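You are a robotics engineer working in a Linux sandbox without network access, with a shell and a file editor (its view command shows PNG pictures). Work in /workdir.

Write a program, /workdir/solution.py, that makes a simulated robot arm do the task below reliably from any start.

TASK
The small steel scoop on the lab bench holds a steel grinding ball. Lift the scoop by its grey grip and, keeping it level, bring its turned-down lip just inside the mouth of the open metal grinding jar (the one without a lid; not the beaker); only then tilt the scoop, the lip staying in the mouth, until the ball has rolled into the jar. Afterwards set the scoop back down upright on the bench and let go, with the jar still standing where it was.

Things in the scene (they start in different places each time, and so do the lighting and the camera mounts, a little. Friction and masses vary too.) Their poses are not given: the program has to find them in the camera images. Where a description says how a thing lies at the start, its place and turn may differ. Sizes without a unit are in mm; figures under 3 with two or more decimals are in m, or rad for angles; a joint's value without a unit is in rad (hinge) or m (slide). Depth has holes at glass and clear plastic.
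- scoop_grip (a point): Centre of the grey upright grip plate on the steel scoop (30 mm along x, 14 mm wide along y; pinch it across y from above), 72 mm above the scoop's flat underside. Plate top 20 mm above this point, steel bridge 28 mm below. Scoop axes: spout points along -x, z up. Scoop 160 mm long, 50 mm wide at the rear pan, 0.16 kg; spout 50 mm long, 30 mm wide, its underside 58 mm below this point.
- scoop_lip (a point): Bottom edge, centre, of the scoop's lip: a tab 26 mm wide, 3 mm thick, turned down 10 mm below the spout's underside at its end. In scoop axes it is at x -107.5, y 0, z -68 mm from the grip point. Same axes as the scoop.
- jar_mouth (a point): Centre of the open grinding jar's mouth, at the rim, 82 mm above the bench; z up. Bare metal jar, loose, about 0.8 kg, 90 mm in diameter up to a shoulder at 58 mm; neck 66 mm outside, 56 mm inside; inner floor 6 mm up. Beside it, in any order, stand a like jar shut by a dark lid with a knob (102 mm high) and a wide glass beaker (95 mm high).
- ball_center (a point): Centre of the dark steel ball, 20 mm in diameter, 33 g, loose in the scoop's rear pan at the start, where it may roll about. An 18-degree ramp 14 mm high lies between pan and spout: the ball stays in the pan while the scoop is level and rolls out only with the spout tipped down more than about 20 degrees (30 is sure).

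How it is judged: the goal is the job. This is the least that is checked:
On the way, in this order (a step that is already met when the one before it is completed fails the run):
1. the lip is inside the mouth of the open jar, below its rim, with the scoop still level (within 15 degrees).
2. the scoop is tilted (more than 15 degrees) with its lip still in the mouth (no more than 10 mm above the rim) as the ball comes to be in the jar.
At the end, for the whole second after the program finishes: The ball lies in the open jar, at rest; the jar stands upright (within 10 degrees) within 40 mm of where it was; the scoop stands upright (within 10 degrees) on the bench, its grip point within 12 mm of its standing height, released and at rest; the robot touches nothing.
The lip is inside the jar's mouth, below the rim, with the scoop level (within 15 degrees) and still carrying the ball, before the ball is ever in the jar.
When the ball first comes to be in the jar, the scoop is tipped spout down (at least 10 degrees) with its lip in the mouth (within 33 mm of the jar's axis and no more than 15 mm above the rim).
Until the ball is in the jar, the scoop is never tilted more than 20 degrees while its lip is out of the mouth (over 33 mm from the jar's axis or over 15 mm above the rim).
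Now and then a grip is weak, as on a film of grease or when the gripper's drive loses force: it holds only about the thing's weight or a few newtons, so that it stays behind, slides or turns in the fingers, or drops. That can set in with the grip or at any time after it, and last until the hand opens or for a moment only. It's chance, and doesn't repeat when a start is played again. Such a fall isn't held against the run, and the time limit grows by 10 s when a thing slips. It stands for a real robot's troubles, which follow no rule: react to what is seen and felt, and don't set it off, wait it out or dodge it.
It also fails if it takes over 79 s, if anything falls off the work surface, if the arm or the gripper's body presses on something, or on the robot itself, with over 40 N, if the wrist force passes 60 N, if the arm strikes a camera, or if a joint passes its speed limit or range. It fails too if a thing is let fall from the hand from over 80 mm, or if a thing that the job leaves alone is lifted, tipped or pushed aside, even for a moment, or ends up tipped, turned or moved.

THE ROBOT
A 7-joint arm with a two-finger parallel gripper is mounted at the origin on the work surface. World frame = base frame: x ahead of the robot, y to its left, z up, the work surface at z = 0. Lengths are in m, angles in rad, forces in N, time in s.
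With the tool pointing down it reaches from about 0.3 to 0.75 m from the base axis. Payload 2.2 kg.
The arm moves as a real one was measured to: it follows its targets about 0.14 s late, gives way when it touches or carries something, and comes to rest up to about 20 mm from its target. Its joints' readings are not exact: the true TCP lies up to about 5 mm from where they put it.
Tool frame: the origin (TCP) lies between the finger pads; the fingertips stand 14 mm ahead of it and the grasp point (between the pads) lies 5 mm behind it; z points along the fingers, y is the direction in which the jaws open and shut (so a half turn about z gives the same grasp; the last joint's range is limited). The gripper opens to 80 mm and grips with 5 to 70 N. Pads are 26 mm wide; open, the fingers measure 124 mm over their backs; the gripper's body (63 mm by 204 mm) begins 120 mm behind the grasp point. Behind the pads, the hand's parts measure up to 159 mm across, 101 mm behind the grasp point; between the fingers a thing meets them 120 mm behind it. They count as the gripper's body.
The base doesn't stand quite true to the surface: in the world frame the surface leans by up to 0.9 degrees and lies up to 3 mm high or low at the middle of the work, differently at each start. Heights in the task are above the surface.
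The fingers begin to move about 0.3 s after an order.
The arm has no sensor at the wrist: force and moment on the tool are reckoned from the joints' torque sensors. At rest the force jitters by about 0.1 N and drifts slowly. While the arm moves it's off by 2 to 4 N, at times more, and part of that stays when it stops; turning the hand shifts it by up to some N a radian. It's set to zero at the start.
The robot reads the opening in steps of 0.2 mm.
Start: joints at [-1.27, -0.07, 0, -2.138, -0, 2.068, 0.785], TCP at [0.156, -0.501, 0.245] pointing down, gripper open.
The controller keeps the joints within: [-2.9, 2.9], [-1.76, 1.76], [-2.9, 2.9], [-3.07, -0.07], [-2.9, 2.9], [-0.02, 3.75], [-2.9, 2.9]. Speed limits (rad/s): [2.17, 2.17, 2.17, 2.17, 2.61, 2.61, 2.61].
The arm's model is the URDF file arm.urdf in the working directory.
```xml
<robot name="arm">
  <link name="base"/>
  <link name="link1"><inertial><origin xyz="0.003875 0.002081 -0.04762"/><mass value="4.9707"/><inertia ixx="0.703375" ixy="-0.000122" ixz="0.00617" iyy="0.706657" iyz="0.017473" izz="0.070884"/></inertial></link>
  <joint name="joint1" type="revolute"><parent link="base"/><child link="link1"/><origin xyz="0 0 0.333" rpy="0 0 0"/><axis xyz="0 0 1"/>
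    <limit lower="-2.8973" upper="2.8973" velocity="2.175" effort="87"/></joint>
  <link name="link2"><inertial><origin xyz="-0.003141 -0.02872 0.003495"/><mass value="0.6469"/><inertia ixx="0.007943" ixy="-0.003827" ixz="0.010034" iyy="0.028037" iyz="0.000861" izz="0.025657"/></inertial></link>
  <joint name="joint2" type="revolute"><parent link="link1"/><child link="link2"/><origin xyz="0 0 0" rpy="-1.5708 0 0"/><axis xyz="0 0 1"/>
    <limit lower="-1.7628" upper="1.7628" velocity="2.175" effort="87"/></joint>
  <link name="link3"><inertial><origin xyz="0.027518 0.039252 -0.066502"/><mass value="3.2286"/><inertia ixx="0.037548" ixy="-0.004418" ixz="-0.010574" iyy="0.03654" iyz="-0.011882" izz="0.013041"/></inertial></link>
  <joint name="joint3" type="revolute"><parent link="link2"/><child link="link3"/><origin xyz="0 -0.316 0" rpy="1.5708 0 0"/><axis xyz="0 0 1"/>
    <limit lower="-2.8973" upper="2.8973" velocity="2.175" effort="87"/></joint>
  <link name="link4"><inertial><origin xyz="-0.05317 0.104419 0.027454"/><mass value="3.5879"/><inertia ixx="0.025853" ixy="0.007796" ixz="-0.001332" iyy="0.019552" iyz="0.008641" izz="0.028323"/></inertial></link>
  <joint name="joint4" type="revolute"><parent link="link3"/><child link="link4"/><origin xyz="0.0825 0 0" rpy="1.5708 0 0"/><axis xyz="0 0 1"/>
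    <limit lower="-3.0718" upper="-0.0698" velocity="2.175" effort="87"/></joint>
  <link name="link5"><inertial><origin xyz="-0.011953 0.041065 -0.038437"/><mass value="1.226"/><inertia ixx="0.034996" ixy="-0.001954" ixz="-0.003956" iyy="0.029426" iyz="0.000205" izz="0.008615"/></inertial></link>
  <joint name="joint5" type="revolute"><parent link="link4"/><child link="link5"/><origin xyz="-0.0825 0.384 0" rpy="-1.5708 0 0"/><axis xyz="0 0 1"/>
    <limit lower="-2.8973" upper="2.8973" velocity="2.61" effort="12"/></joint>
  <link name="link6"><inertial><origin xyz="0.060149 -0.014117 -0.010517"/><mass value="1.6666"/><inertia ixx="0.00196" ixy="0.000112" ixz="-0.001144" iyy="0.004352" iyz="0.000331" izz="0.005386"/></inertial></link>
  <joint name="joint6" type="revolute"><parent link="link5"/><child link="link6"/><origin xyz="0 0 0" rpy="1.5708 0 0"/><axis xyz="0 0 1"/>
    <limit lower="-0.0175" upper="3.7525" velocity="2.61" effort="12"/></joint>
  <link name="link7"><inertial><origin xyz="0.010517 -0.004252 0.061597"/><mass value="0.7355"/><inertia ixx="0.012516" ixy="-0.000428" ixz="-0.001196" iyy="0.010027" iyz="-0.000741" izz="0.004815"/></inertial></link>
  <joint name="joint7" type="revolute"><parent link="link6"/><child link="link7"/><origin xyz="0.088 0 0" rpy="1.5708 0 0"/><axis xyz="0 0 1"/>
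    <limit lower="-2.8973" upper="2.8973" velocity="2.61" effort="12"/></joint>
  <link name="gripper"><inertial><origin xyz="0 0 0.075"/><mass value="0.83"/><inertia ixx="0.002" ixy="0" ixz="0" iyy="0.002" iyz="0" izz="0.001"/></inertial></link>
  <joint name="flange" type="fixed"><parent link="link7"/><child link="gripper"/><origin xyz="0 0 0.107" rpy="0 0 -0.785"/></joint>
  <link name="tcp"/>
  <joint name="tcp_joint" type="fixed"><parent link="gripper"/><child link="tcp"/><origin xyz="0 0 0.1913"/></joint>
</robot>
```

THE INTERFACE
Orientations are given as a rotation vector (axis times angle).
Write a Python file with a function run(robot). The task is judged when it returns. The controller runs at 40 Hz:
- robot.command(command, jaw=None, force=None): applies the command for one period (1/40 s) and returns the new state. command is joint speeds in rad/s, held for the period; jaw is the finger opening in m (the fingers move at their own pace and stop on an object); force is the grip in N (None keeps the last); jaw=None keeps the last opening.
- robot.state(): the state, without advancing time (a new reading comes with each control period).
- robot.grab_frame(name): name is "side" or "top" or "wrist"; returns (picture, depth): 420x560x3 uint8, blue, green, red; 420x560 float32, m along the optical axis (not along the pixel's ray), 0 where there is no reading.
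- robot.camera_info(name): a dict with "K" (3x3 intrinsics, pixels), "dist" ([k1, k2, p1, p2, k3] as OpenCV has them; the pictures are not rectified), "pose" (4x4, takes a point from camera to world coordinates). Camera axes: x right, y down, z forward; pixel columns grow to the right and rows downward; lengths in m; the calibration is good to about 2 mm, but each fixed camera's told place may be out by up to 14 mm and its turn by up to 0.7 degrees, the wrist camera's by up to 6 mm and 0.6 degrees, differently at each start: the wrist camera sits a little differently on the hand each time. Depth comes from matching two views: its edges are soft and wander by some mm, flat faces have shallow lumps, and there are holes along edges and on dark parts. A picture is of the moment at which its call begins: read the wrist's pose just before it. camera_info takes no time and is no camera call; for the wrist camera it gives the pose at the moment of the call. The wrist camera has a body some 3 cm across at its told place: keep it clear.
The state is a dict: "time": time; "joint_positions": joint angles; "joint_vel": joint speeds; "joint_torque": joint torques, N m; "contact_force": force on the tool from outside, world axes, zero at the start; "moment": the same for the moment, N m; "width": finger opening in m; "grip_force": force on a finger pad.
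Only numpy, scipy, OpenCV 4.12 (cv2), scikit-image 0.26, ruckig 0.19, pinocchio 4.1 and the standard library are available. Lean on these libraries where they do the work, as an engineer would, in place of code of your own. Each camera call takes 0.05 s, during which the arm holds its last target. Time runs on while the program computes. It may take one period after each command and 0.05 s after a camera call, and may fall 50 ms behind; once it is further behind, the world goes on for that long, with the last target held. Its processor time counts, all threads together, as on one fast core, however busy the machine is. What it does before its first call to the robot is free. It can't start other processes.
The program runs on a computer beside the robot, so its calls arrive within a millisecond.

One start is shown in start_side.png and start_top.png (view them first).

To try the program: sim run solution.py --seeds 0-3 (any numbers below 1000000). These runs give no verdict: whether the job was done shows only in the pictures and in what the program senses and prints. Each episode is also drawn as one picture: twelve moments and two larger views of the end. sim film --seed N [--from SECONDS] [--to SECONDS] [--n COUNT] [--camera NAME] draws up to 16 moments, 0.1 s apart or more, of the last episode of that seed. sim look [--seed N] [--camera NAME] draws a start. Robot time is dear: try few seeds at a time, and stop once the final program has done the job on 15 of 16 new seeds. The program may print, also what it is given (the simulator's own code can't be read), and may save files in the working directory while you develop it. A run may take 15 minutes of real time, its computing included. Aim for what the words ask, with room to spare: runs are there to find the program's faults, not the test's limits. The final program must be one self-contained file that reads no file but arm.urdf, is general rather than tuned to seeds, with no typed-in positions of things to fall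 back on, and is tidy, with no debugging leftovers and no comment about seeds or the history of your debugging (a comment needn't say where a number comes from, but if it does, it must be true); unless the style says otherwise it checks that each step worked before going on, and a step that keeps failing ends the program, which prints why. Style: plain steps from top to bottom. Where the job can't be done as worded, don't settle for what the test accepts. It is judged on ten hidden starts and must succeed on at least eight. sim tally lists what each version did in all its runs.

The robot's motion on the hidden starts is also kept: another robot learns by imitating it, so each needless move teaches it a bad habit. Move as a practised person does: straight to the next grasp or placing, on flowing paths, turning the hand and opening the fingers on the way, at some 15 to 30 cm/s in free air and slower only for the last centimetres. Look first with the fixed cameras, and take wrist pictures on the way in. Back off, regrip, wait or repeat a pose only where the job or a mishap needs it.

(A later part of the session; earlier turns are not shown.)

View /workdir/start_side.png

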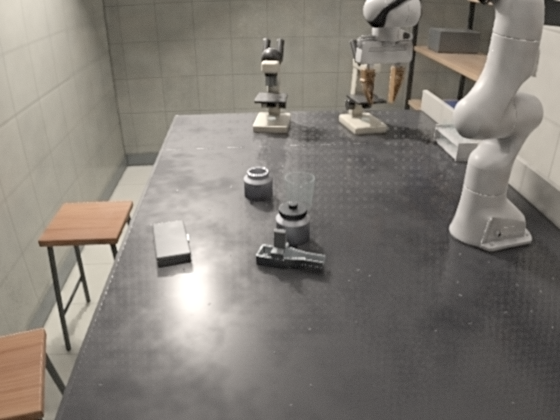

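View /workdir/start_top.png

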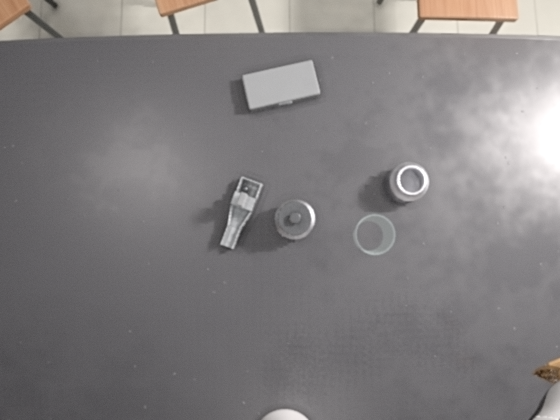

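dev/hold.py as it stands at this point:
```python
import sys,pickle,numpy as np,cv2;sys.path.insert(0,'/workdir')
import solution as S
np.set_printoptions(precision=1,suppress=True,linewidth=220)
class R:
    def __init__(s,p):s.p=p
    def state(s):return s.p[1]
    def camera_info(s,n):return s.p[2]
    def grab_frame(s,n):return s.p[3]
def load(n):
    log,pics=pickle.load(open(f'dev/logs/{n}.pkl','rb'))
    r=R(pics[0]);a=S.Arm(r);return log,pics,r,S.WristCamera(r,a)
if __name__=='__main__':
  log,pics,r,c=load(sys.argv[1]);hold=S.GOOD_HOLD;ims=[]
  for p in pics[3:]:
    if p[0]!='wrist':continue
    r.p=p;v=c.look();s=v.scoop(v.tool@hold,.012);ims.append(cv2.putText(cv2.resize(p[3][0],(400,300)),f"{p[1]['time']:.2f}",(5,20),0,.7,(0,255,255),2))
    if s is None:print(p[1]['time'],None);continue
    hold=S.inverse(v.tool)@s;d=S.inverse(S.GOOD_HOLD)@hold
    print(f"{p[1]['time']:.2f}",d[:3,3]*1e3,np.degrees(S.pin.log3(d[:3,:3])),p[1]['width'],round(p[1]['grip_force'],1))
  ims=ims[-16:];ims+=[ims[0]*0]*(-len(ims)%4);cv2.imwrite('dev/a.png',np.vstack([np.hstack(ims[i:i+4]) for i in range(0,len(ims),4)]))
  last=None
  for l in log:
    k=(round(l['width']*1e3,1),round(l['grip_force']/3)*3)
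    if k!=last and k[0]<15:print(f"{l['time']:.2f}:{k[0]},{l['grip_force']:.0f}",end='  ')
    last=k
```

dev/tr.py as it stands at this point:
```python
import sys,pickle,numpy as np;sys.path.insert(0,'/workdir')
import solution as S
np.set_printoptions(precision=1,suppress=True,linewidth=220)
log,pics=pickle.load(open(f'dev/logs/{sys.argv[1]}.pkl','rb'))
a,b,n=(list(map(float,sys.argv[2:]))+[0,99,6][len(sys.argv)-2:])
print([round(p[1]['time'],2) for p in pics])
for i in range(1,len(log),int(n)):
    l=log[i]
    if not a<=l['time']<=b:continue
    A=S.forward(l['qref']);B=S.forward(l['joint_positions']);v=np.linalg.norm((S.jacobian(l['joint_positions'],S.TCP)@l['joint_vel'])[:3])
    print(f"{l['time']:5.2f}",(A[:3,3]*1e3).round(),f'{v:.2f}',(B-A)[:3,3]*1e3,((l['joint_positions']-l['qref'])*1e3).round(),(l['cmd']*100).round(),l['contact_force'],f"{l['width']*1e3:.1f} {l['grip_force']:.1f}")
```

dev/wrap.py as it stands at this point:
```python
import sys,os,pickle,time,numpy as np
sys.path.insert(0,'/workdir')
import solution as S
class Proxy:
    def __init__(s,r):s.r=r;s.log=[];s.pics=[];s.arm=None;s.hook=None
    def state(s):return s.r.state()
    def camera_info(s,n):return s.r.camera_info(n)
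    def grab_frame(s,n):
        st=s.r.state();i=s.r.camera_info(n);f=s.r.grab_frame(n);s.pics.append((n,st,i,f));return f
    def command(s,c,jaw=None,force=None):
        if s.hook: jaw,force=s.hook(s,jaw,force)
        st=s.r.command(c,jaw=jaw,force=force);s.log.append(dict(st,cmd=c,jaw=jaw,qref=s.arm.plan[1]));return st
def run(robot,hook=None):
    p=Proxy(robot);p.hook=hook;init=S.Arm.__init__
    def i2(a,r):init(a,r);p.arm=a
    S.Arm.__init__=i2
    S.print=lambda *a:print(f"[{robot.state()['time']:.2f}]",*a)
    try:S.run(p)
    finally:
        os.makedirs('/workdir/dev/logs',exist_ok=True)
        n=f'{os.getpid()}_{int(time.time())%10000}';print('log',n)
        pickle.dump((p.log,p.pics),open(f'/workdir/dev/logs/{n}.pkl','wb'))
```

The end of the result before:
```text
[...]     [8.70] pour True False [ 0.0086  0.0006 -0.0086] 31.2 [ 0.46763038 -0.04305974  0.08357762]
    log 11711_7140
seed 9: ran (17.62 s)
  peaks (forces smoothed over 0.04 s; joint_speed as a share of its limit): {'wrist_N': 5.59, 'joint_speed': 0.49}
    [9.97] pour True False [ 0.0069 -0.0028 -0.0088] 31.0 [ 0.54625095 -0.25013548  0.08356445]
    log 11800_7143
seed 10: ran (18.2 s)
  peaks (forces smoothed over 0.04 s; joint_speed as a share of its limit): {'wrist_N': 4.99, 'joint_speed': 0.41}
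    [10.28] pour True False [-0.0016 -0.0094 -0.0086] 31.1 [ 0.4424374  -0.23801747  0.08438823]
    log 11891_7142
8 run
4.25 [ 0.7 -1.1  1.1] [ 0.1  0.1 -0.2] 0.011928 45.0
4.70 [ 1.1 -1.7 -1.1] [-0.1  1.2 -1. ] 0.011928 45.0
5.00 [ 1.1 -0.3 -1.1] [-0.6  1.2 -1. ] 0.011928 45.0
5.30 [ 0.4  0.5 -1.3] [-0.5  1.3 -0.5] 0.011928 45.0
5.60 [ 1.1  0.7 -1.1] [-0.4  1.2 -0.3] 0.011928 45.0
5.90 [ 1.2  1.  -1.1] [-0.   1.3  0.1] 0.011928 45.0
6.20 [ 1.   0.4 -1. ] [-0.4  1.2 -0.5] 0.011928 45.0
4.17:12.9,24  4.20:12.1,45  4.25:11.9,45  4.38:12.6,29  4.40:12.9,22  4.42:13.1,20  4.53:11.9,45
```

```bash
cd /workdir; python3 dev/hold.py 9927_7099; echo; python3 dev/tr.py 9927_7099 4.5 5.4 2
```

View /workdir/dev/a.png

```text
4.58 [-1.3 -0.7  0.9] [0.1 0.4 0. ] 0.011928 45.0
5.03 [-0.4  0.2 -1.2] [-1.3  1.7  0. ] 0.011928 45.0
5.33 [-1.  -1.5 -1.5] [-0.3  1.9 -1.3] 0.011928 45.0
5.62 [-0.9 -1.7 -1.5] [-0.1  1.9 -1.2] 0.011928 45.0
5.92 [-0.9 -1.9 -1.5] [-0.3  2.  -1.4] 0.011928 45.0
6.22 [-1.1 -1.8 -1.4] [-0.1  1.9 -1.3] 0.011928 45.0
6.53 [-1.  -1.7 -1.6] [ 0.   1.9 -1.3] 0.011928 45.0
4.50:12.9,24  4.53:11.9,45  4.70:12.6,27  4.72:13.1,19  4.75:13.3,17  4.78:13.3,16  4.80:11.9,45  
[0.0, 0.05, 3.05, 4.58, 5.03, 5.33, 5.62, 5.92, 6.22, 6.53]
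 4.50 [540. 197.  71.] 0.00 [ 1.1  0.1 -0.9] [-1.  4.  2.  3. -4.  1.  1.] [ 3. -1. -2. -1.  4. -0. -3.] [ 2.3 -7.  -1.5] 12.9 23.7
 4.55 [540. 197.  71.] 0.00 [ 1.1 -0.1 -0.9] [-2.  4.  2.  3. -4.  1.  1.] [ 3. -1. -2. -1.  2. -0. -2.] [ 1.7 -7.4 -0.4] 11.9 45.0
 4.65 [540. 197.  72.] 0.00 [ 1.1 -0.  -0.9] [-2.  4.  2.  3. -5.  1.  2.] [  3. -55.  -3.  -2.   4. -40.  -6.] [ 1.8 -7.6 -0.3] 11.9 45.0
 4.70 [540. 197.  72.] 0.01 [ 1.2  0.  -1.1] [-2.  4.  2.  3. -5.  2.  2.] [  0. -22.  -1.  -0.   3. -26.  -3.] [ 1.6 -7.6 -3.1] 12.6 26.7
 4.75 [540. 197.  73.] 0.03 [ 1.1  0.  -1.3] [-1.  5.  2.  3. -5.  2.  2.] [-0. 39. -1. 15.  0.  6. -2.] [ 0.7 -7.9 -2.3] 13.3 16.8
 4.80 [540. 197.  74.] 0.04 [ 0.8 -0.1 -0.9] [-1.  3.  2.  2. -4.  1.  3.] [ 0. -1. -1.  2. -1. -1. -1.] [ 0.8 -7.4 -2.6] 11.9 45.1
 4.85 [540. 197.  76.] 0.03 [ 0.4 -0.3 -0.2] [-2.  2.  2.  2. -4. -1.  3.] [ 1.  4. -1.  2.  0.  6. -1.] [ 1.4 -6.2 -2.4] 11.9 45.0
 4.90 [540. 197.  76.] 0.03 [ 0.3 -0.4  0.5] [-2.  0.  2.  2. -4. -3.  3.] [ 2.  8. -2.  2.  2. 12. -2.] [ 0.3 -6.3 -2.4] 11.9 45.0
 4.95 [540. 197.  77.] 0.01 [ 0.5 -0.3  0.9] [-2. -1.  2.  2. -4. -2.  3.] [ 2. 13. -2.  5.  2. 10. -2.] [ 1.2 -6.8 -1.9] 11.9 45.0
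 5.00 [540. 197.  77.] 0.00 [ 0.6 -0.2  0.9] [-2. -1.  2.  1. -4. -1.  3.] [ 1. 12. -1.  5. -1.  8. -1.] [ 0.6 -7.4 -2. ] 11.9 45.0
 5.10 [540. 197.  77.] 0.01 [ 0.1 -0.4  0.3] [-1. -0.  2.  0. -4. -1.  4.] [-2.  2.  1.  9.  2.  4. -3.] [ 0.8 -7.3 -2.6] 11.9 45.0
 5.15 [540. 197.  77.] 0.00 [-0.1 -0.4  0.1] [-1. -0.  2. -0. -4. -1.  4.] [ 1.  1. -1.  4.  2. -1. -2.] [ 0.7 -7.3 -3.3] 11.9 45.0
 5.20 [540. 197.  77.] 0.00 [-0.2 -0.4  0.1] [-2. -0.  2. -0. -4. -1.  4.] [ 2.  0. -2.  0.  1.  0. -1.] [ 0.8 -7.5 -2.4] 11.9 45.0
 5.25 [540. 197.  77.] 0.00 [-0.2 -0.3  0.1] [-2. -0.  2. -0. -4. -1.  4.] [ 2.  0. -2.  0. -1.  0. -1.] [ 0.6 -7.7 -2.8] 11.9 45.0
 5.30 [540. 197.  77.] 0.00 [-0.2 -0.4  0.1] [-2. -0.  2. -0. -4. -1.  4.] [ 1.  0. -1.  0.  1.  0. -2.] [ 0.4 -7.4 -2.6] 11.9 45.0
 5.40 [540. 197.  77.] 0.00 [-0.1 -0.5  0.1] [-1. -0.  2. -0. -4. -1.  4.] [-2.  0.  2.  0.  3.  0. -3.] [ 0.  -7.1 -2.3] 11.9 45.0
```

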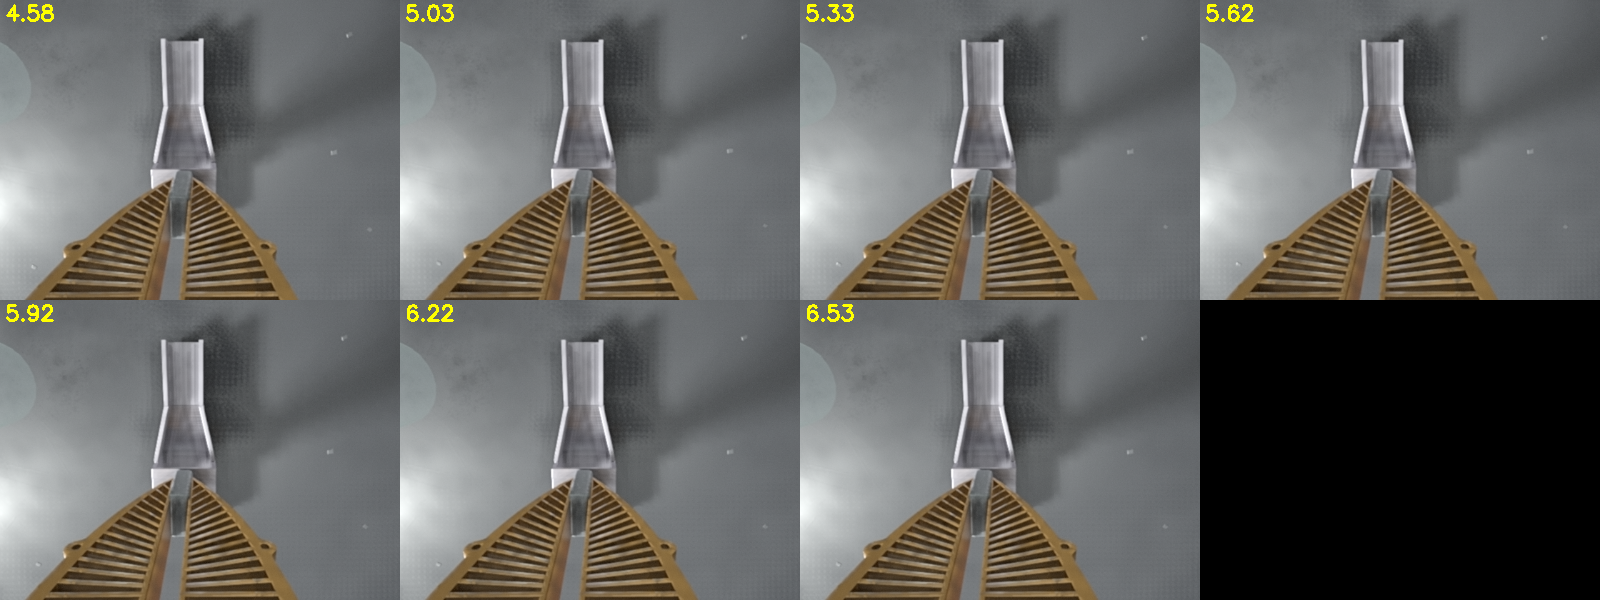

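```bash
cd /workdir; cat > dev/passive.py <<'E'
import sys;sys.path.insert(0,'/workdir/dev')
import wrap;S=wrap.S
st=S.Arm.step;T=[0]
def step(a):
    w=a.held_width;a.held_width=None;st(a);a.held_width=w
    if w is not None and a.state['time']>T[0]+.35:
        T[0]=a.state['time'];a.robot.grab_frame('wrist')
S.Arm.step=step
def run(r):wrap.run(r)
E
sim run dev/passive.py --seeds 11-22 | grep -v -e drawn -e printed -e miss -e gap -e peaks > dev/out.txt; cat dev/out.txt
for n in $(awk '/log/{print $2}' dev/out.txt); do echo $n; python3 dev/hold.py $n | tail -1 | cut -c1-600; echo; done
```

```text
seed 11: ran (16.57 s)
    [9.28] pour True False [ 0.0058 -0.0057 -0.0083] 31.2 [ 0.6069447  -0.16594389  0.08244834]
    log 19259_7267
seed 12: ran (11.9 s)
    [8.80] Stopped: the scoop is not where it was in the hand
    log 19262_7241
seed 13: ran (18.15 s)
    [10.32] pour False False [ 0.007  -0.0027 -0.0082] 30.9 [ 0.5468059  -0.28215432  0.08294685]
    [10.47] pour True False [ 0.0089 -0.0035 -0.0079] 30.7 [ 0.54680425 -0.28216901  0.08299834]
    log 19263_7249
seed 14: ran (15.27 s)
    [8.88] pour True False [ 0.0084 -0.0014 -0.0081] 31.1 [ 0.58244488 -0.09377132  0.08406882]
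    log 19265_7237
seed 15: stopped at 17.25 s: the program stopped with an error, or used up its computing time (17.25 s)
    Traceback (most recent call last):
      File "/workdir/dev/passive.py", line 9, in run
        def run(r):wrap.run(r)
                   ~~~~~~~~^^^
      File "/workdir/dev/wrap.py", line 22, in run
        pickle.dump((p.log,p.pics),open(f'/workdir/dev/logs/{n}.pkl','wb'))
        ~~~~~~~~~~~^^^^^^^^^^^^^^^^^^^^^^^^^^^^^^^^^^^^^^^^^^^^^^^^^^^^^^^^
    OSError: [Errno 27] File too large
    [10.38] pour False False [ 0.0067 -0.0048 -0.0076] 30.7 [ 0.48142693 -0.33855874  0.07731139]
    [10.53] pour True False [ 0.0079 -0.0054 -0.0076] 30.5 [ 0.48136024 -0.33860027  0.077304  ]
    log 25172_7345
seed 16: ran (18.25 s)
    [10.25] pour True False [ 0.004  -0.0078 -0.0086] 31.2 [ 0.6002556  -0.25366985  0.08806427]
    log 25600_7303
seed 17: ran (12.47 s)
    [9.38] Stopped: the scoop has moved in the fingers
    log 26462_7295
seed 18: ran (15.45 s)
    [8.80] pour True False [ 0.0083 -0.001  -0.0083] 31.2 [ 0.50307954 -0.05160152  0.08535881]
    log 28531_7353
seed 19: ran (15.22 s)
    [8.45] pour False False [ 0.0084 -0.0026 -0.0083] 31.2 [0.51692513 0.01876764 0.08317949]
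    [8.65] pour True False [ 0.0103 -0.0029 -0.0079] 31.0 [0.51674881 0.01884446 0.08315265]
    log 32621_7421
seed 20: ran (17.07 s)
    [9.60] pour True False [ 0.0074 -0.002  -0.0084] 31.0 [ 0.56326012 -0.23881687  0.08740047]
    log 1261_7387
seed 21: ran (15.3 s)
    [8.55] pour True False [ 0.0079 -0.0048 -0.0082] 31.3 [ 0.51315706 -0.05083084  0.08628577]
    log 7181_7447
seed 22: ran (14.72 s)
    [8.53] pour True False [ 0.0077  0.0015 -0.009 ] 31.0 [0.44320144 0.012376   0.0821805 ]
    log 7924_7454
12 run
19259_7267
4.22:12.9,23  4.25:11.9,45  14.12:12.9,21  14.15:14.3,0  

19262_7241
4.80:12.9,24  4.83:11.9,45  5.03:13.4,11  5.05:13.8,6  5.12:13.8,4  5.22:13.6,4  5.28:13.4,4  5.30:13.3,4  5.33:12.6,4  5.45:1.2,0  5.47:0.7,0  5.50:0.5,0  

19263_7249
4.90:12.9,23  4.92:12.1,45  4.95:11.9,45  15.70:12.9,21  15.72:14.3,0  

19265_7237
4.65:12.9,24  4.67:12.1,45  4.70:11.9,45  12.82:12.9,21  12.85:14.3,0  

25172_7345

25600_7303
4.53:12.9,23  4.55:11.9,45  15.80:12.9,21  15.82:14.3,0  

26462_7295
4.75:12.9,23  4.78:12.1,45  4.97:11.9,45  

28531_7353
4.53:12.9,23  4.55:11.9,45  12.50:12.1,45  12.53:11.9,45  13.00:12.9,21  13.03:14.3,0  

32621_7421
4.33:12.9,24  4.35:12.1,45  4.55:11.9,45  12.78:12.9,21  12.80:14.3,0  

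1261_7387
4.38:12.9,23  4.40:11.9,45  14.62:12.9,21  14.65:14.3,0  

7181_7447
4.38:12.9,23  4.40:12.1,45  4.60:11.9,45  12.30:12.1,45  12.32:11.9,45  12.85:12.9,21  12.88:14.3,0  

7924_7454
4.50:12.9,23  4.53:11.9,45  11.78:12.1,45  11.80:11.9,45  12.28:12.9,21  12.30:14.3,0  

Traceback (most recent call last):
  File "/workdir/dev/hold.py", line 13, in <module>
    log,pics,r,c=load(sys.argv[1]);hold=S.GOOD_HOLD;ims=[]
                 ~~~~^^^^^^^^^^^^^
  File "/workdir/dev/hold.py", line 10, in load
    log,pics=pickle.load(open(f'dev/logs/{n}.pkl','rb'))
             ~~~~~~~~~~~^^^^^^^^^^^^^^^^^^^^^^^^^^^^^^^^
_pickle.UnpicklingError: pickle data was truncated
```

```bash
cd /workdir; python3 dev/hold.py 19262_7241; cp dev/a.png dev/b.png; echo; python3 dev/tr.py 19262_7241 4.8 5.7 2; python3 dev/hold.py 26462_7295;  python3 dev/tr.py 26462_7295 7.5 10 4; sim film --seed 12 --from 4.8 --to 6.3 --n 12
```

View /workdir/dev/b.png

View /workdir/dev/a.png

```text
4.88 [-1.3 -0.6  1.1] [-0.5 -0.7 -0.4] 0.011928 45.0
4.95 [-1.3 -1.   1.2] [-0.3 -0.7 -0.5] 0.011928 45.0
5.33 [-1.1 -8.3  7.6] [ 4.2 -0.6 -4.9] 0.0126 4.4
5.38 [ 0.  -7.7 -3.1] [ 4.4 -0.5  1.8] 0.005712 0.0
5.7 None
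6.075 None
6.45 None
6.825 None
7.2 None
7.575 None
7.95 None
8.325 None
8.675 None
8.75 None
9.05 None
9.35 None
9.65 None
9.95 None
10.25 None
10.55 None
4.80:12.9,24  4.83:11.9,45  5.03:13.4,11  5.05:13.8,6  5.12:13.8,4  5.22:13.6,4  5.28:13.4,4  5.30:13.3,4  5.33:12.6,4  5.45:1.2,0  5.47:0.7,0  5.50:0.5,0  
[0.0, 0.05, 3.35, 4.88, 4.95, 5.33, 5.38, 5.7, 6.08, 6.45, 6.83, 7.2, 7.58, 7.95, 8.32, 8.68, 8.75, 9.05, 9.35, 9.65, 9.95, 10.25, 10.55]
 4.80 [492. 353.  67.] 0.00 [ 0.9  0.1 -0.8] [-2.  3.  2.  2. -3.  2.  2.] [ 2. -1. -2. -0. -1. -0.  1.] [-1.1  3.1 -0.3] 12.9 23.6
 4.85 [492. 353.  67.] 0.00 [ 0.9  0.1 -0.8] [-2.  3.  2.  2. -3.  2.  3.] [ 1. -1. -1. -0.  3. -0. -3.] [-0.6  3.2 -0.2] 11.9 45.0
 4.95 [492. 353.  67.] 0.00 [ 0.8  0.1 -0.9] [-1.  3.  1.  2. -4.  2.  3.] [ -1. -55.  -0.  -4.  10. -37.  -8.] [-0.6  2.9 -0. ] 11.9 45.0
 5.05 [492. 353.  68.] 0.02 [ 0.7  0.4 -1.6] [-1.  4.  2.  1. -3.  4.  3.] [  1. -23.  -2.   5.  -4. -26.   2.] [ 0.1  2.8 -1.1] 13.8 6.0
 5.10 [492. 353.  71.] 0.06 [ 0.5  0.3 -2. ] [-2.  4.  2.  1. -3.  5.  3.] [  3. -26.  -3.  10.   1. -33.   0.] [-0.1  2.5 -1.9] 13.8 4.6
 5.15 [492. 353.  74.] 0.10 [ 0.2  0.1 -1.9] [-2.  4.  2. -0. -3.  4.  3.] [  2. -32.  -3.  13.   4. -40.  -3.] [ 0.4  4.3 -1.7] 13.8 4.5
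 5.20 [492. 353.  80.] 0.14 [ 0.  -0.  -1.6] [-2.  2.  2. -1. -3.  4.  3.] [  1. -25.  -1.  15.   1. -41.  -2.] [-0.1  1.6 -1.4] 13.8 4.4
 5.25 [492. 353.  88.] 0.18 [-0.   0.1 -1. ] [-1.  1.  2. -2. -2.  4.  2.] [ -1. -24.   0.  16.  -4. -43.   2.] [ 0.4  2.5 -1.3] 13.6 4.4
 5.30 [492. 353.  96.] 0.20 [ 0.   0.1 -0.3] [-1. -0.  2. -2. -2.  3.  2.] [ -1. -24.   1.  18.  -3. -45.   3.] [-0.4  3.2 -2.6] 13.3 4.4
 5.45 [492. 353. 128.] 0.17 [ 0.1  0.2 -1.2] [-1. -1.  2. -6. -3. 10.  3.] [ -33. -136.    0.   85.   13. -200.  -11.] [0.7 2.2 0.1] 1.2 0.0
 5.50 [492. 352. 139.] 0.19 [-0.2  0.6 -3.3] [-1.  2.  2. -8. -3. 15.  3.] [-24. -40.   5.  11.   1. -61.   5.] [-0.   2.9 -1.6] 0.5 0.0
 5.55 [492. 350. 150.] 0.22 [-1.1  0.4 -3.9] [ 1.  4.  1. -5. -2.  8.  2.] [-21. -44.   0. -14.  -2. -21.  15.] [-0.1  2.5 -0.4] 0.5 0.0
 5.60 [492. 346. 159.] 0.24 [-1.3  0.6 -2.5] [ 4.  5. -2.  1. -1. -1.  1.] [-28. -58.   1. -62.  -3.  16.  18.] [-0.3  2.6 -0.4] 0.5 0.0
 5.65 [493. 341. 168.] 0.24 [-0.5  1.6  0.1] [ 7.  4. -4.  7. -1. -7. -0.] [-32. -42.   0. -55.  -0.  13.  17.] [ 1.   4.7 -0.7] 0.5 0.0
 5.70 [493. 334. 175.] 0.23 [0.4 2.5 2.8] [ 8.  2. -4. 10. -1. -9. -3.] [-34. -34.  -4. -57.   1.  13.  16.] [0.1 5.  0.5] 0.5 0.0
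4.83 [ 0.4 -1.2 -1.4] [ 0.6  1.6 -0.7] 0.012095999999999999 45.0
4.90 [ 0.6 -1.2 -1.3] [ 0.8  1.6 -0.5] 0.012095999999999999 45.0
5.28 [ 0.7 -0.5 -1.4] [ 0.5  1.7 -0. ] 0.011928 45.0
5.33 [ 0.5 -0.9 -1.4] [ 0.6  1.6 -0.2] 0.011928 45.0
5.65 [ 0.6 -1.  -1.5] [ 1.2  1.7 -0. ] 0.011928 45.0
6.03 [ 0.4 -1.2 -1.4] [ 0.8  1.6 -0.3] 0.011928 45.0
6.40 [ 0.4 -0.7 -1.4] [ 0.6  1.6 -0.1] 0.011928 45.0
6.58 [ 0.6 -0.7 -1.4] [ 0.3  1.7 -0.4] 0.011928 45.0
6.78 [ 0.6 -1.2 -1.5] [1.2 1.7 0. ] 0.011928 45.0
6.97 [ 0.9 -1.3 -1.2] [ 1.   1.5 -0.4] 0.011928 45.0
7.15 [ 1.1 -0.4 -1.2] [0.6 1.4 0.1] 0.011928 45.0
7.38 [ 0.4 -0.2 -1.4] [0.2 1.7 0.2] 0.011928 45.0
7.53 [ 0.8 -0.8 -1.5] [ 0.8  1.6 -0.2] 0.011928 45.0
7.83 [ 0.3 -0.8 -1.4] [0.8 1.5 0. ] 0.011928 45.0
7.90 [ 0.4 -0.5 -1.4] [0.6 1.7 0. ] 0.011928 45.0
8.28 [ 0.5 -0.7 -1.4] [ 0.8  1.7 -0.1] 0.011928 45.0
8.65 [ 0.8 -1.8 -1. ] [ 0.7  1.5 -0.8] 0.011928 45.0
9.03 [ 0.5 -0.8 -1.4] [0.7 1.9 0.4] 0.011928 45.0
9.32 [ 0.3 -0.9 -1.3] [0.8 1.8 0.2] 0.011928 45.0
9.62 [ 0.5 -0.8 -1.2] [0.9 1.8 0.5] 0.011928 45.0
9.93 [ 0.4 -0.6 -1.4] [0.2 1.9 0.2] 0.011928 45.0
10.22 [ 0.4 -0.  -1.3] [0.  1.7 0.6] 0.011928 45.0
10.53 [ 0.4 -0.6 -1.5] [0.6 1.8 0.3] 0.011928 45.0
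10.82 [ 0.3 -0.8 -1.3] [ 0.7  1.9 -0. ] 0.011928 45.0
11.12 [ 0.4 -1.  -1.4] [ 0.5  1.8 -0. ] 0.011928 45.0
4.75:12.9,23  4.78:12.1,45  4.97:11.9,45  [0.0, 0.05, 3.3, 4.83, 4.9, 5.28, 5.33, 5.65, 6.03, 6.4, 6.58, 6.78, 6.97, 7.15, 7.38, 7.53, 7.83, 7.9, 8.28, 8.65, 9.03, 9.32, 9.62, 9.93, 10.22, 10.53, 10.82, 11.12]
 7.50 [573.  46. 142.] 0.01 [-0.5 -0.5 -0.7] [ 1. -0. -2. -2. -1.  2. -1.] [-15. -44.   7. -40.  30.   9. -35.] [ 3.6 -1.6 -1.8] 11.9 45.0
 7.65 [573.  46. 143.] 0.01 [ 0.3 -0.7 -0.2] [ 2.  2. -1.  2. -4. -2.  4.] [ 8. 14. -1. 12. -4. -5.  9.] [ 3.3 -2.2 -0.1] 11.9 45.0
 7.75 [573.  46. 143.] 0.01 [ 0.7 -0.6  0. ] [-1.  1. -1.  2.  2.  0. -4.] [  8.   2.  -4.   3. -25.  -6.  28.] [ 2.8 -3.1  0. ] 11.9 45.0
 7.90 [573.  46. 143.] 0.01 [ 0.7 -0.2 -0. ] [ 0.  2. -2.  2.  3.  0. -4.] [ -11.  -89.    7. -106.  -14.   67.   12.] [ 2.4 -2.4  0.1] 11.9 45.0
 8.05 [572.  46. 144.] 0.01 [ 1.1  0.2 -1.2] [  2.  10.  -2.  13.   4. -11.  -6.] [  -5.  -80.    2. -102.  -12.   80.   15.] [ 4.  -2.2 -0.3] 11.9 45.0
 8.15 [570.  45. 148.] 0.05 [ 2.7  0.1 -1.6] [ 2. 14. -2. 16.  2. -8. -3.] [ -4. -54.   0. -77.  -9.  78.  12.] [ 5.  -2.6 -0.7] 11.9 45.0
 8.25 [566.  45. 152.] 0.08 [ 1.8 -0.2 -1. ] [ 2.  8. -2.  9.  2. -4. -3.] [ -2. -31.  -0. -48. -14.  65.  16.] [ 4.7 -2.5 -1.8] 11.9 45.0
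 8.40 [560.  44. 159.] 0.07 [-2.5 -0.8  0.7] [  1.  -4.  -2.  -0.   3. -11.  -5.] [ -6. -35.   0. -58. -21.  86.  23.] [ 3.6 -1.2 -1. ] 11.9 45.0
 8.50 [556.  44. 163.] 0.05 [-0.9 -0.4  1.7] [ 1. -6. -2. -2.  1. -3. -2.] [ -6. -39.   1. -56. -18.  56.  17.] [ 3.7 -1.9 -0.2] 11.9 45.0
 8.60 [552.  43. 167.] 0.05 [-0.7 -0.2  0.6] [ 1. -3. -1. -2.  2. -1. -2.] [ -8. -42.   1. -58. -27.  69.  26.] [ 2.7 -1.9 -0.2] 11.9 45.0
 8.75 [545.  43. 173.] 0.06 [-1.4 -0.5 -1.5] [  1.   2.  -1.   3.   7. -10.  -6.] [-15. -40.   4. -62. -47. 100.  43.] [ 3.1 -1.1 -2.3] 11.9 45.0
 8.85 [540.  42. 176.] 0.06 [ 0.7 -0.  -0.2] [ 1.  3. -1.  4.  3. -4. -2.] [-20. -32.   7. -53. -42.  58.  38.] [ 4.9 -2.1 -1.2] 11.9 45.0
 8.95 [535.  41. 179.] 0.08 [0.3 0.4 0.6] [ 1. -1. -0.  0.  4.  0. -1.] [-28. -14.  10. -35. -68.  67.  59.] [ 3.5 -1.5 -0.5] 11.9 45.0
 9.10 [528.  41. 183.] 0.06 [-2.5  0.   0.6] [ 1. -9. -0. -8.  5. -1. -2.] [ -56.   37.   29.   20. -136.   79.  115.] [ 3.2 -2.4  0.3] 11.9 45.0
 9.20 [526.  40. 184.] 0.02 [-3.  -0.1  1.4] [ -4. -13.   3. -12.  -5.   5.   6.] [ 20.  64. -19.  39.  21.  -2. -24.] [2.2 0.1 0.4] 11.9 45.0
 9.30 [526.  40. 185.] 0.01 [-2.1 -0.5  1.3] [ -8. -10.   5. -10.  -8.   7.   8.] [ 23.  -9.  -6.   2.  95. -41. -87.] [ 2.6 -0.9  0.9] 11.9 45.0
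 9.45 [526.  40. 185.] 0.01 [-0.4  0.5  0.5] [-4. -3.  5. -2. -5.  2.  6.] [ -4. -18.  -1. -19.  -5.  11.   2.] [ 3.3 -1.1 -0.6] 11.9 45.0
 9.55 [526.  40. 185.] 0.01 [-0.3  0.6  0.5] [-3. -2.  4. -2. -4.  2.  5.] [-1.  1. -0.  1. -5. -1.  3.] [ 2.9 -0.9 -0.3] 11.9 45.0
 9.70 [526.  40. 185.] 0.01 [-0.2 -0.1  0.5] [-5. -2.  4. -2. -2.  2.  4.] [  9.   1.  -7.   2. -17.  -2.  13.] [ 3.2 -2.5 -1.3] 11.9 45.0
 9.80 [526.  40. 185.] 0.00 [-0.2 -0.1  0.5] [-5. -2.  4. -2. -1.  2.  3.] [ 1.  1. -2.  1. -5. -1.  3.] [ 3.2 -2.5 -1.4] 11.9 45.0
 9.90 [526.  40. 185.] 0.00 [-0.2  0.4  0.5] [-3. -2.  3. -2. -1.  2.  3.] [-2.  1.  0.  1. -4. -1.  3.] [ 2.4 -3.1 -0.7] 11.9 45.0
picture: /workdir/pics/part_0_12.png
```

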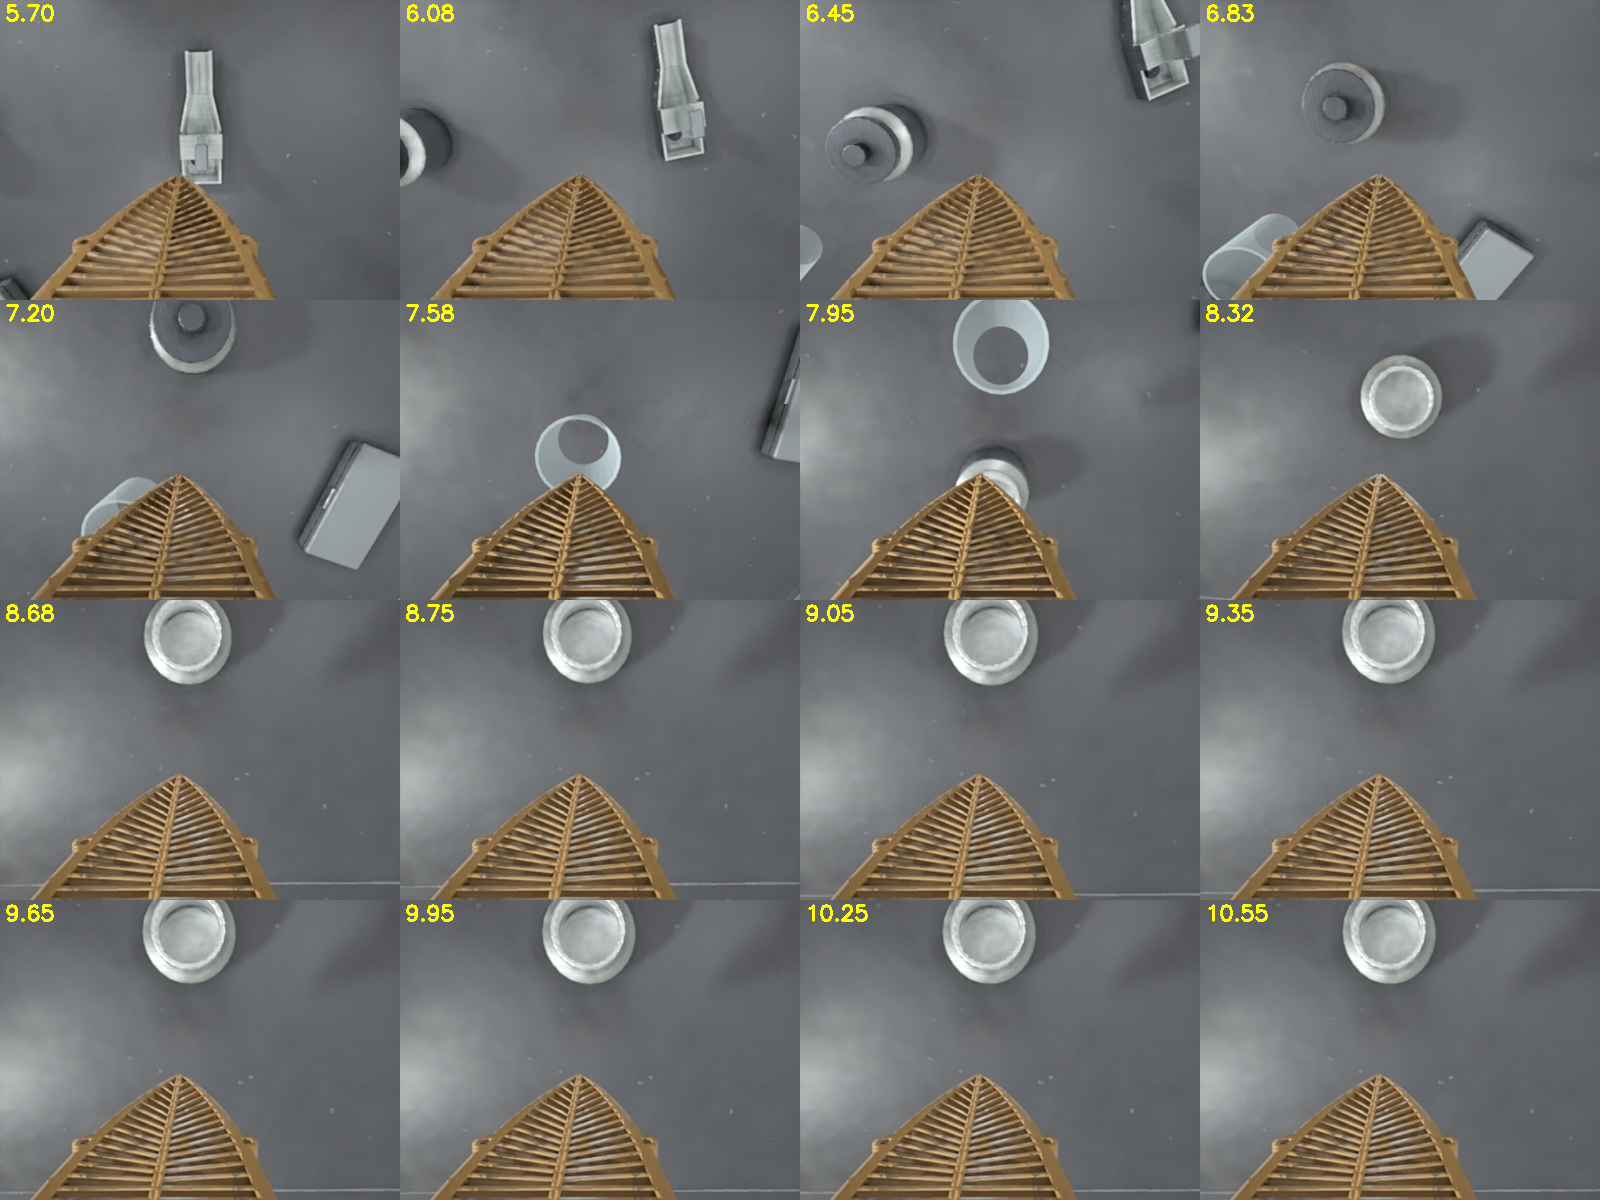

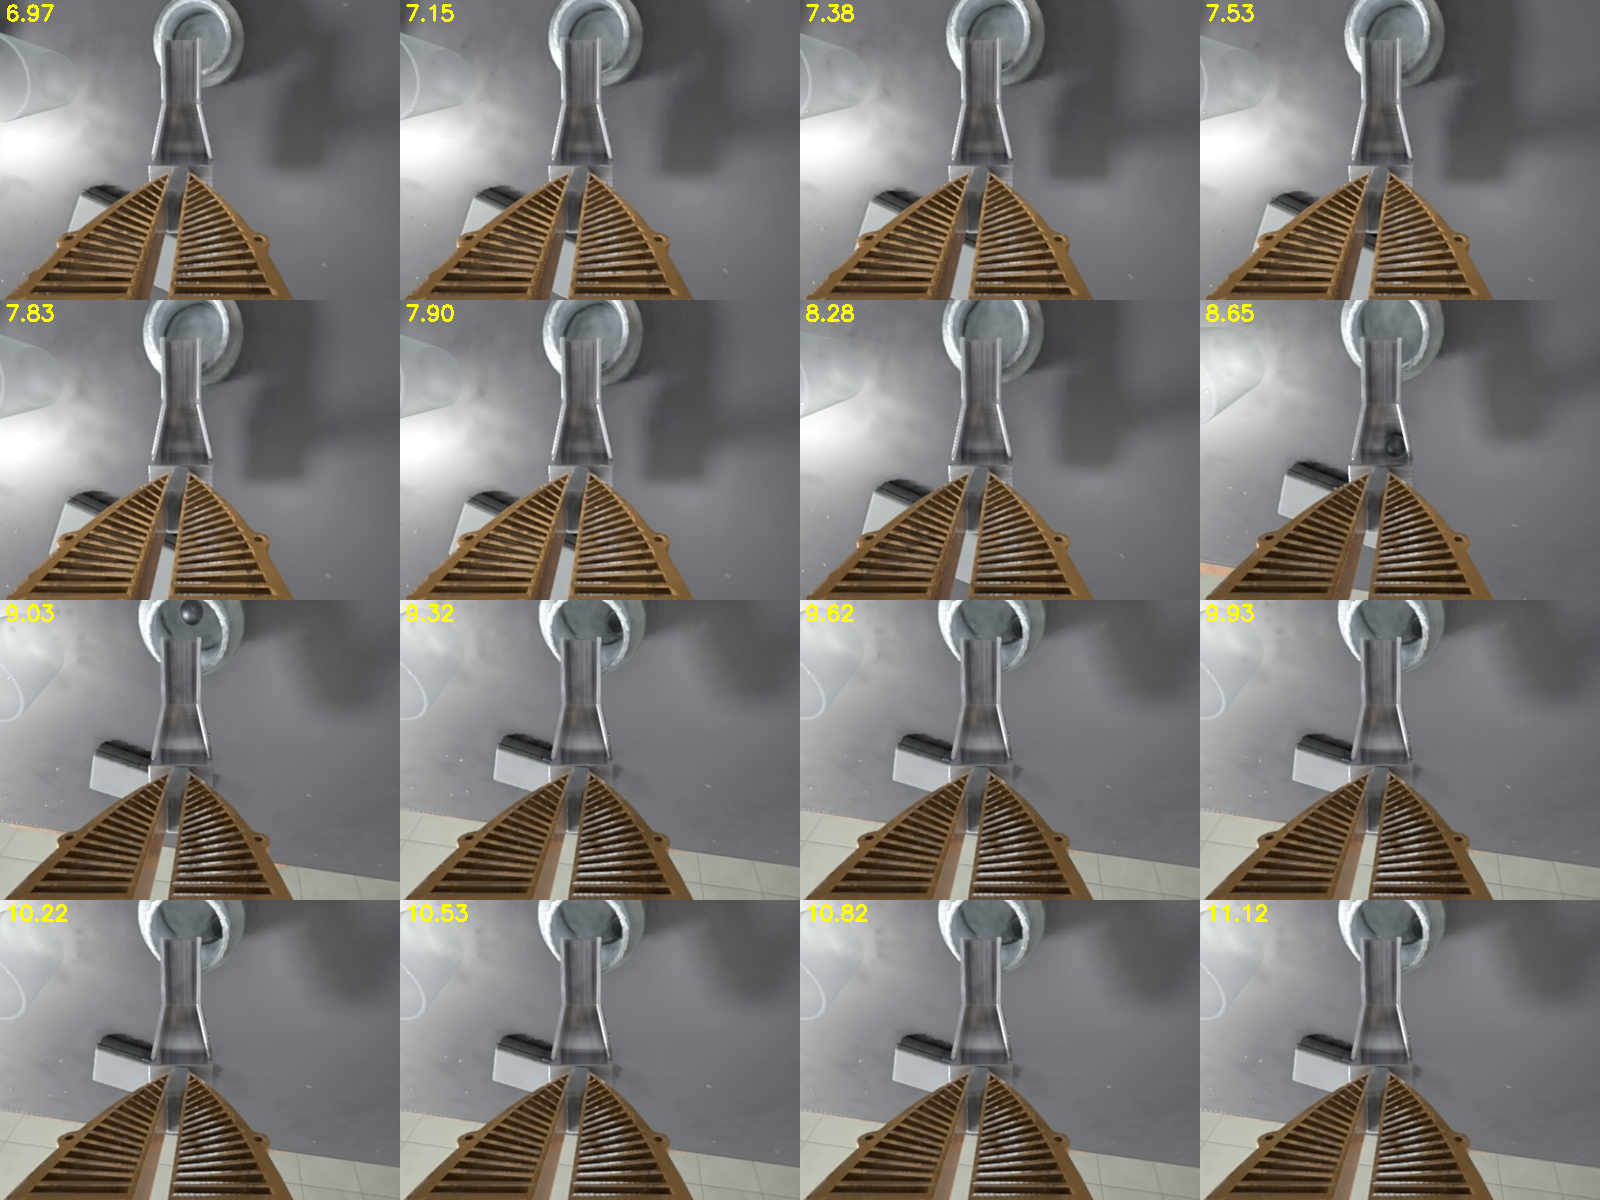

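```bash
cd /workdir; cat > dev/v.py <<'E'
from hold import *
import glob,time
for f in sorted(glob.glob('dev/logs/*.pkl')):
  try:log,pics,r,c=load(f[9:-4])
  except Exception:continue
  out=[];hold=S.GOOD_HOLD;mouth=None;T=[]
  for p in pics[3:]:
    r.p=p;t=time.process_time();v=c.look();s=v.scoop(v.tool@hold,.008,mouth)
    if s is None:continue
    T.append(time.process_time()-t)
    hold=S.inverse(v.tool)@s;out.append(S.apply(hold,S.LIP)*1e3)
    lip=S.apply(s,S.LIP)
    if .07<lip[2]<.11 and p[1]['time']>6:
        m=v.mouth(lip+.01*-s[:3,0],s);mouth=m if m is not None else mouth
  out=np.array(out);print(f,len(out),np.median(out,0),abs(out-np.median(out,0)).max(0),round(max(T),3))
  if '26462' in f:print(out)
E
OMP_NUM_THREADS=1 python3 dev/v.py
```

```text
dev/logs/11406_7131.pkl 9 [106.1  -0.6  63.2] [0.1 0.3 0.2] 0.099
dev/logs/11711_7140.pkl 8 [108.9   0.9  62. ] [0.3 0.3 0.2] 0.062
dev/logs/11800_7143.pkl 8 [109.6  -0.4  60.9] [0.5 0.5 0.3] 0.066
dev/logs/11891_7142.pkl 8 [108.6  -1.   61. ] [0.1 0.5 0.1] 0.069
dev/logs/1261_7387.pkl 34 [107.4  -0.8  64.1] [0.5 0.5 0.9] 0.093
dev/logs/19259_7267.pkl 33 [106.5   0.3  63.9] [0.3 0.4 0.2] 0.067
dev/logs/19262_7241.pkl 4 [107.5  -0.5  63.1] [ 4.  11.5  7. ] 0.081
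dev/logs/19263_7249.pkl 37 [109.2  -0.   61.3] [0.7 0.8 0.6] 0.077
dev/logs/19265_7237.pkl 29 [108.3  -0.6  62.7] [0.2 0.8 0.4] 0.101
dev/logs/25600_7303.pkl 37 [109.    0.   62.6] [0.2 0.5 0.2] 0.083
dev/logs/26462_7295.pkl 25 [109.    0.1  61.3] [0.9 0.7 0.7] 0.082
[[109.    0.8  61.4]
 [108.7   0.7  61.3]
 [108.8   0.1  61.2]
 [108.9   0.2  61.4]
 [108.9   0.4  61.3]
 [109.    0.3  61.3]
 [108.9   0.1  61.4]
 [108.9   0.4  61.1]
 [108.8   0.1  61.3]
 [108.3   0.7  61.4]
 [108.1   0.1  61.5]
 [108.2  -0.1  61.5]
 [108.4   0.3  61.4]
 [109.    0.2  61.3]
 [108.9   0.2  61.4]
 [109.    0.3  61.2]
 [109.1   0.1  61.2]
 [109.2  -0.3  60.7]
 [109.3  -0.5  60.8]
 [109.2  -0.6  60.6]
 [109.3  -0.5  60.8]
 [109.1  -0.4  60.8]
 [109.3  -0.3  60.8]
 [109.2  -0.2  60.8]
 [109.2  -0.2  60.6]]
dev/logs/28531_7353.pkl 30 [108.   -0.2  63.7] [0.3 0.7 0.3] 0.085
dev/logs/32621_7421.pkl 31 [106.5   0.6  62.9] [0.2 0.6 0.3] 0.071
dev/logs/6439_7037.pkl 8 [109.5  -0.7  61.1] [0.3 0.3 0.4] 0.061
dev/logs/6441_7041.pkl 8 [108.6   0.4  62.8] [0.4 0.6 0.3] 0.065
dev/logs/6442_7031.pkl 7 [107.8   0.8  61.7] [0.9 1.3 0.2] 0.089
dev/logs/7181_7447.pkl 30 [107.6  -0.5  62.5] [0.2 0.6 0.3] 0.078
dev/logs/7924_7454.pkl 28 [108.9  -0.9  61. ] [0.6 0.7 0.4] 0.09
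dev/logs/9922_7107.pkl 9 [107.2  -0.8  63.8] [0.3 0.3 0.6] 0.06
dev/logs/9924_7111.pkl 9 [108.1   0.2  62. ] [0.5 0.3 0.6] 0.064
dev/logs/9925_7108.pkl 8 [109.   -1.3  61.8] [0.2 0.3 0.3] 0.074
dev/logs/9927_7099.pkl 7 [110.6   0.5  60.9] [1.4 1.8 0.5] 0.107
```

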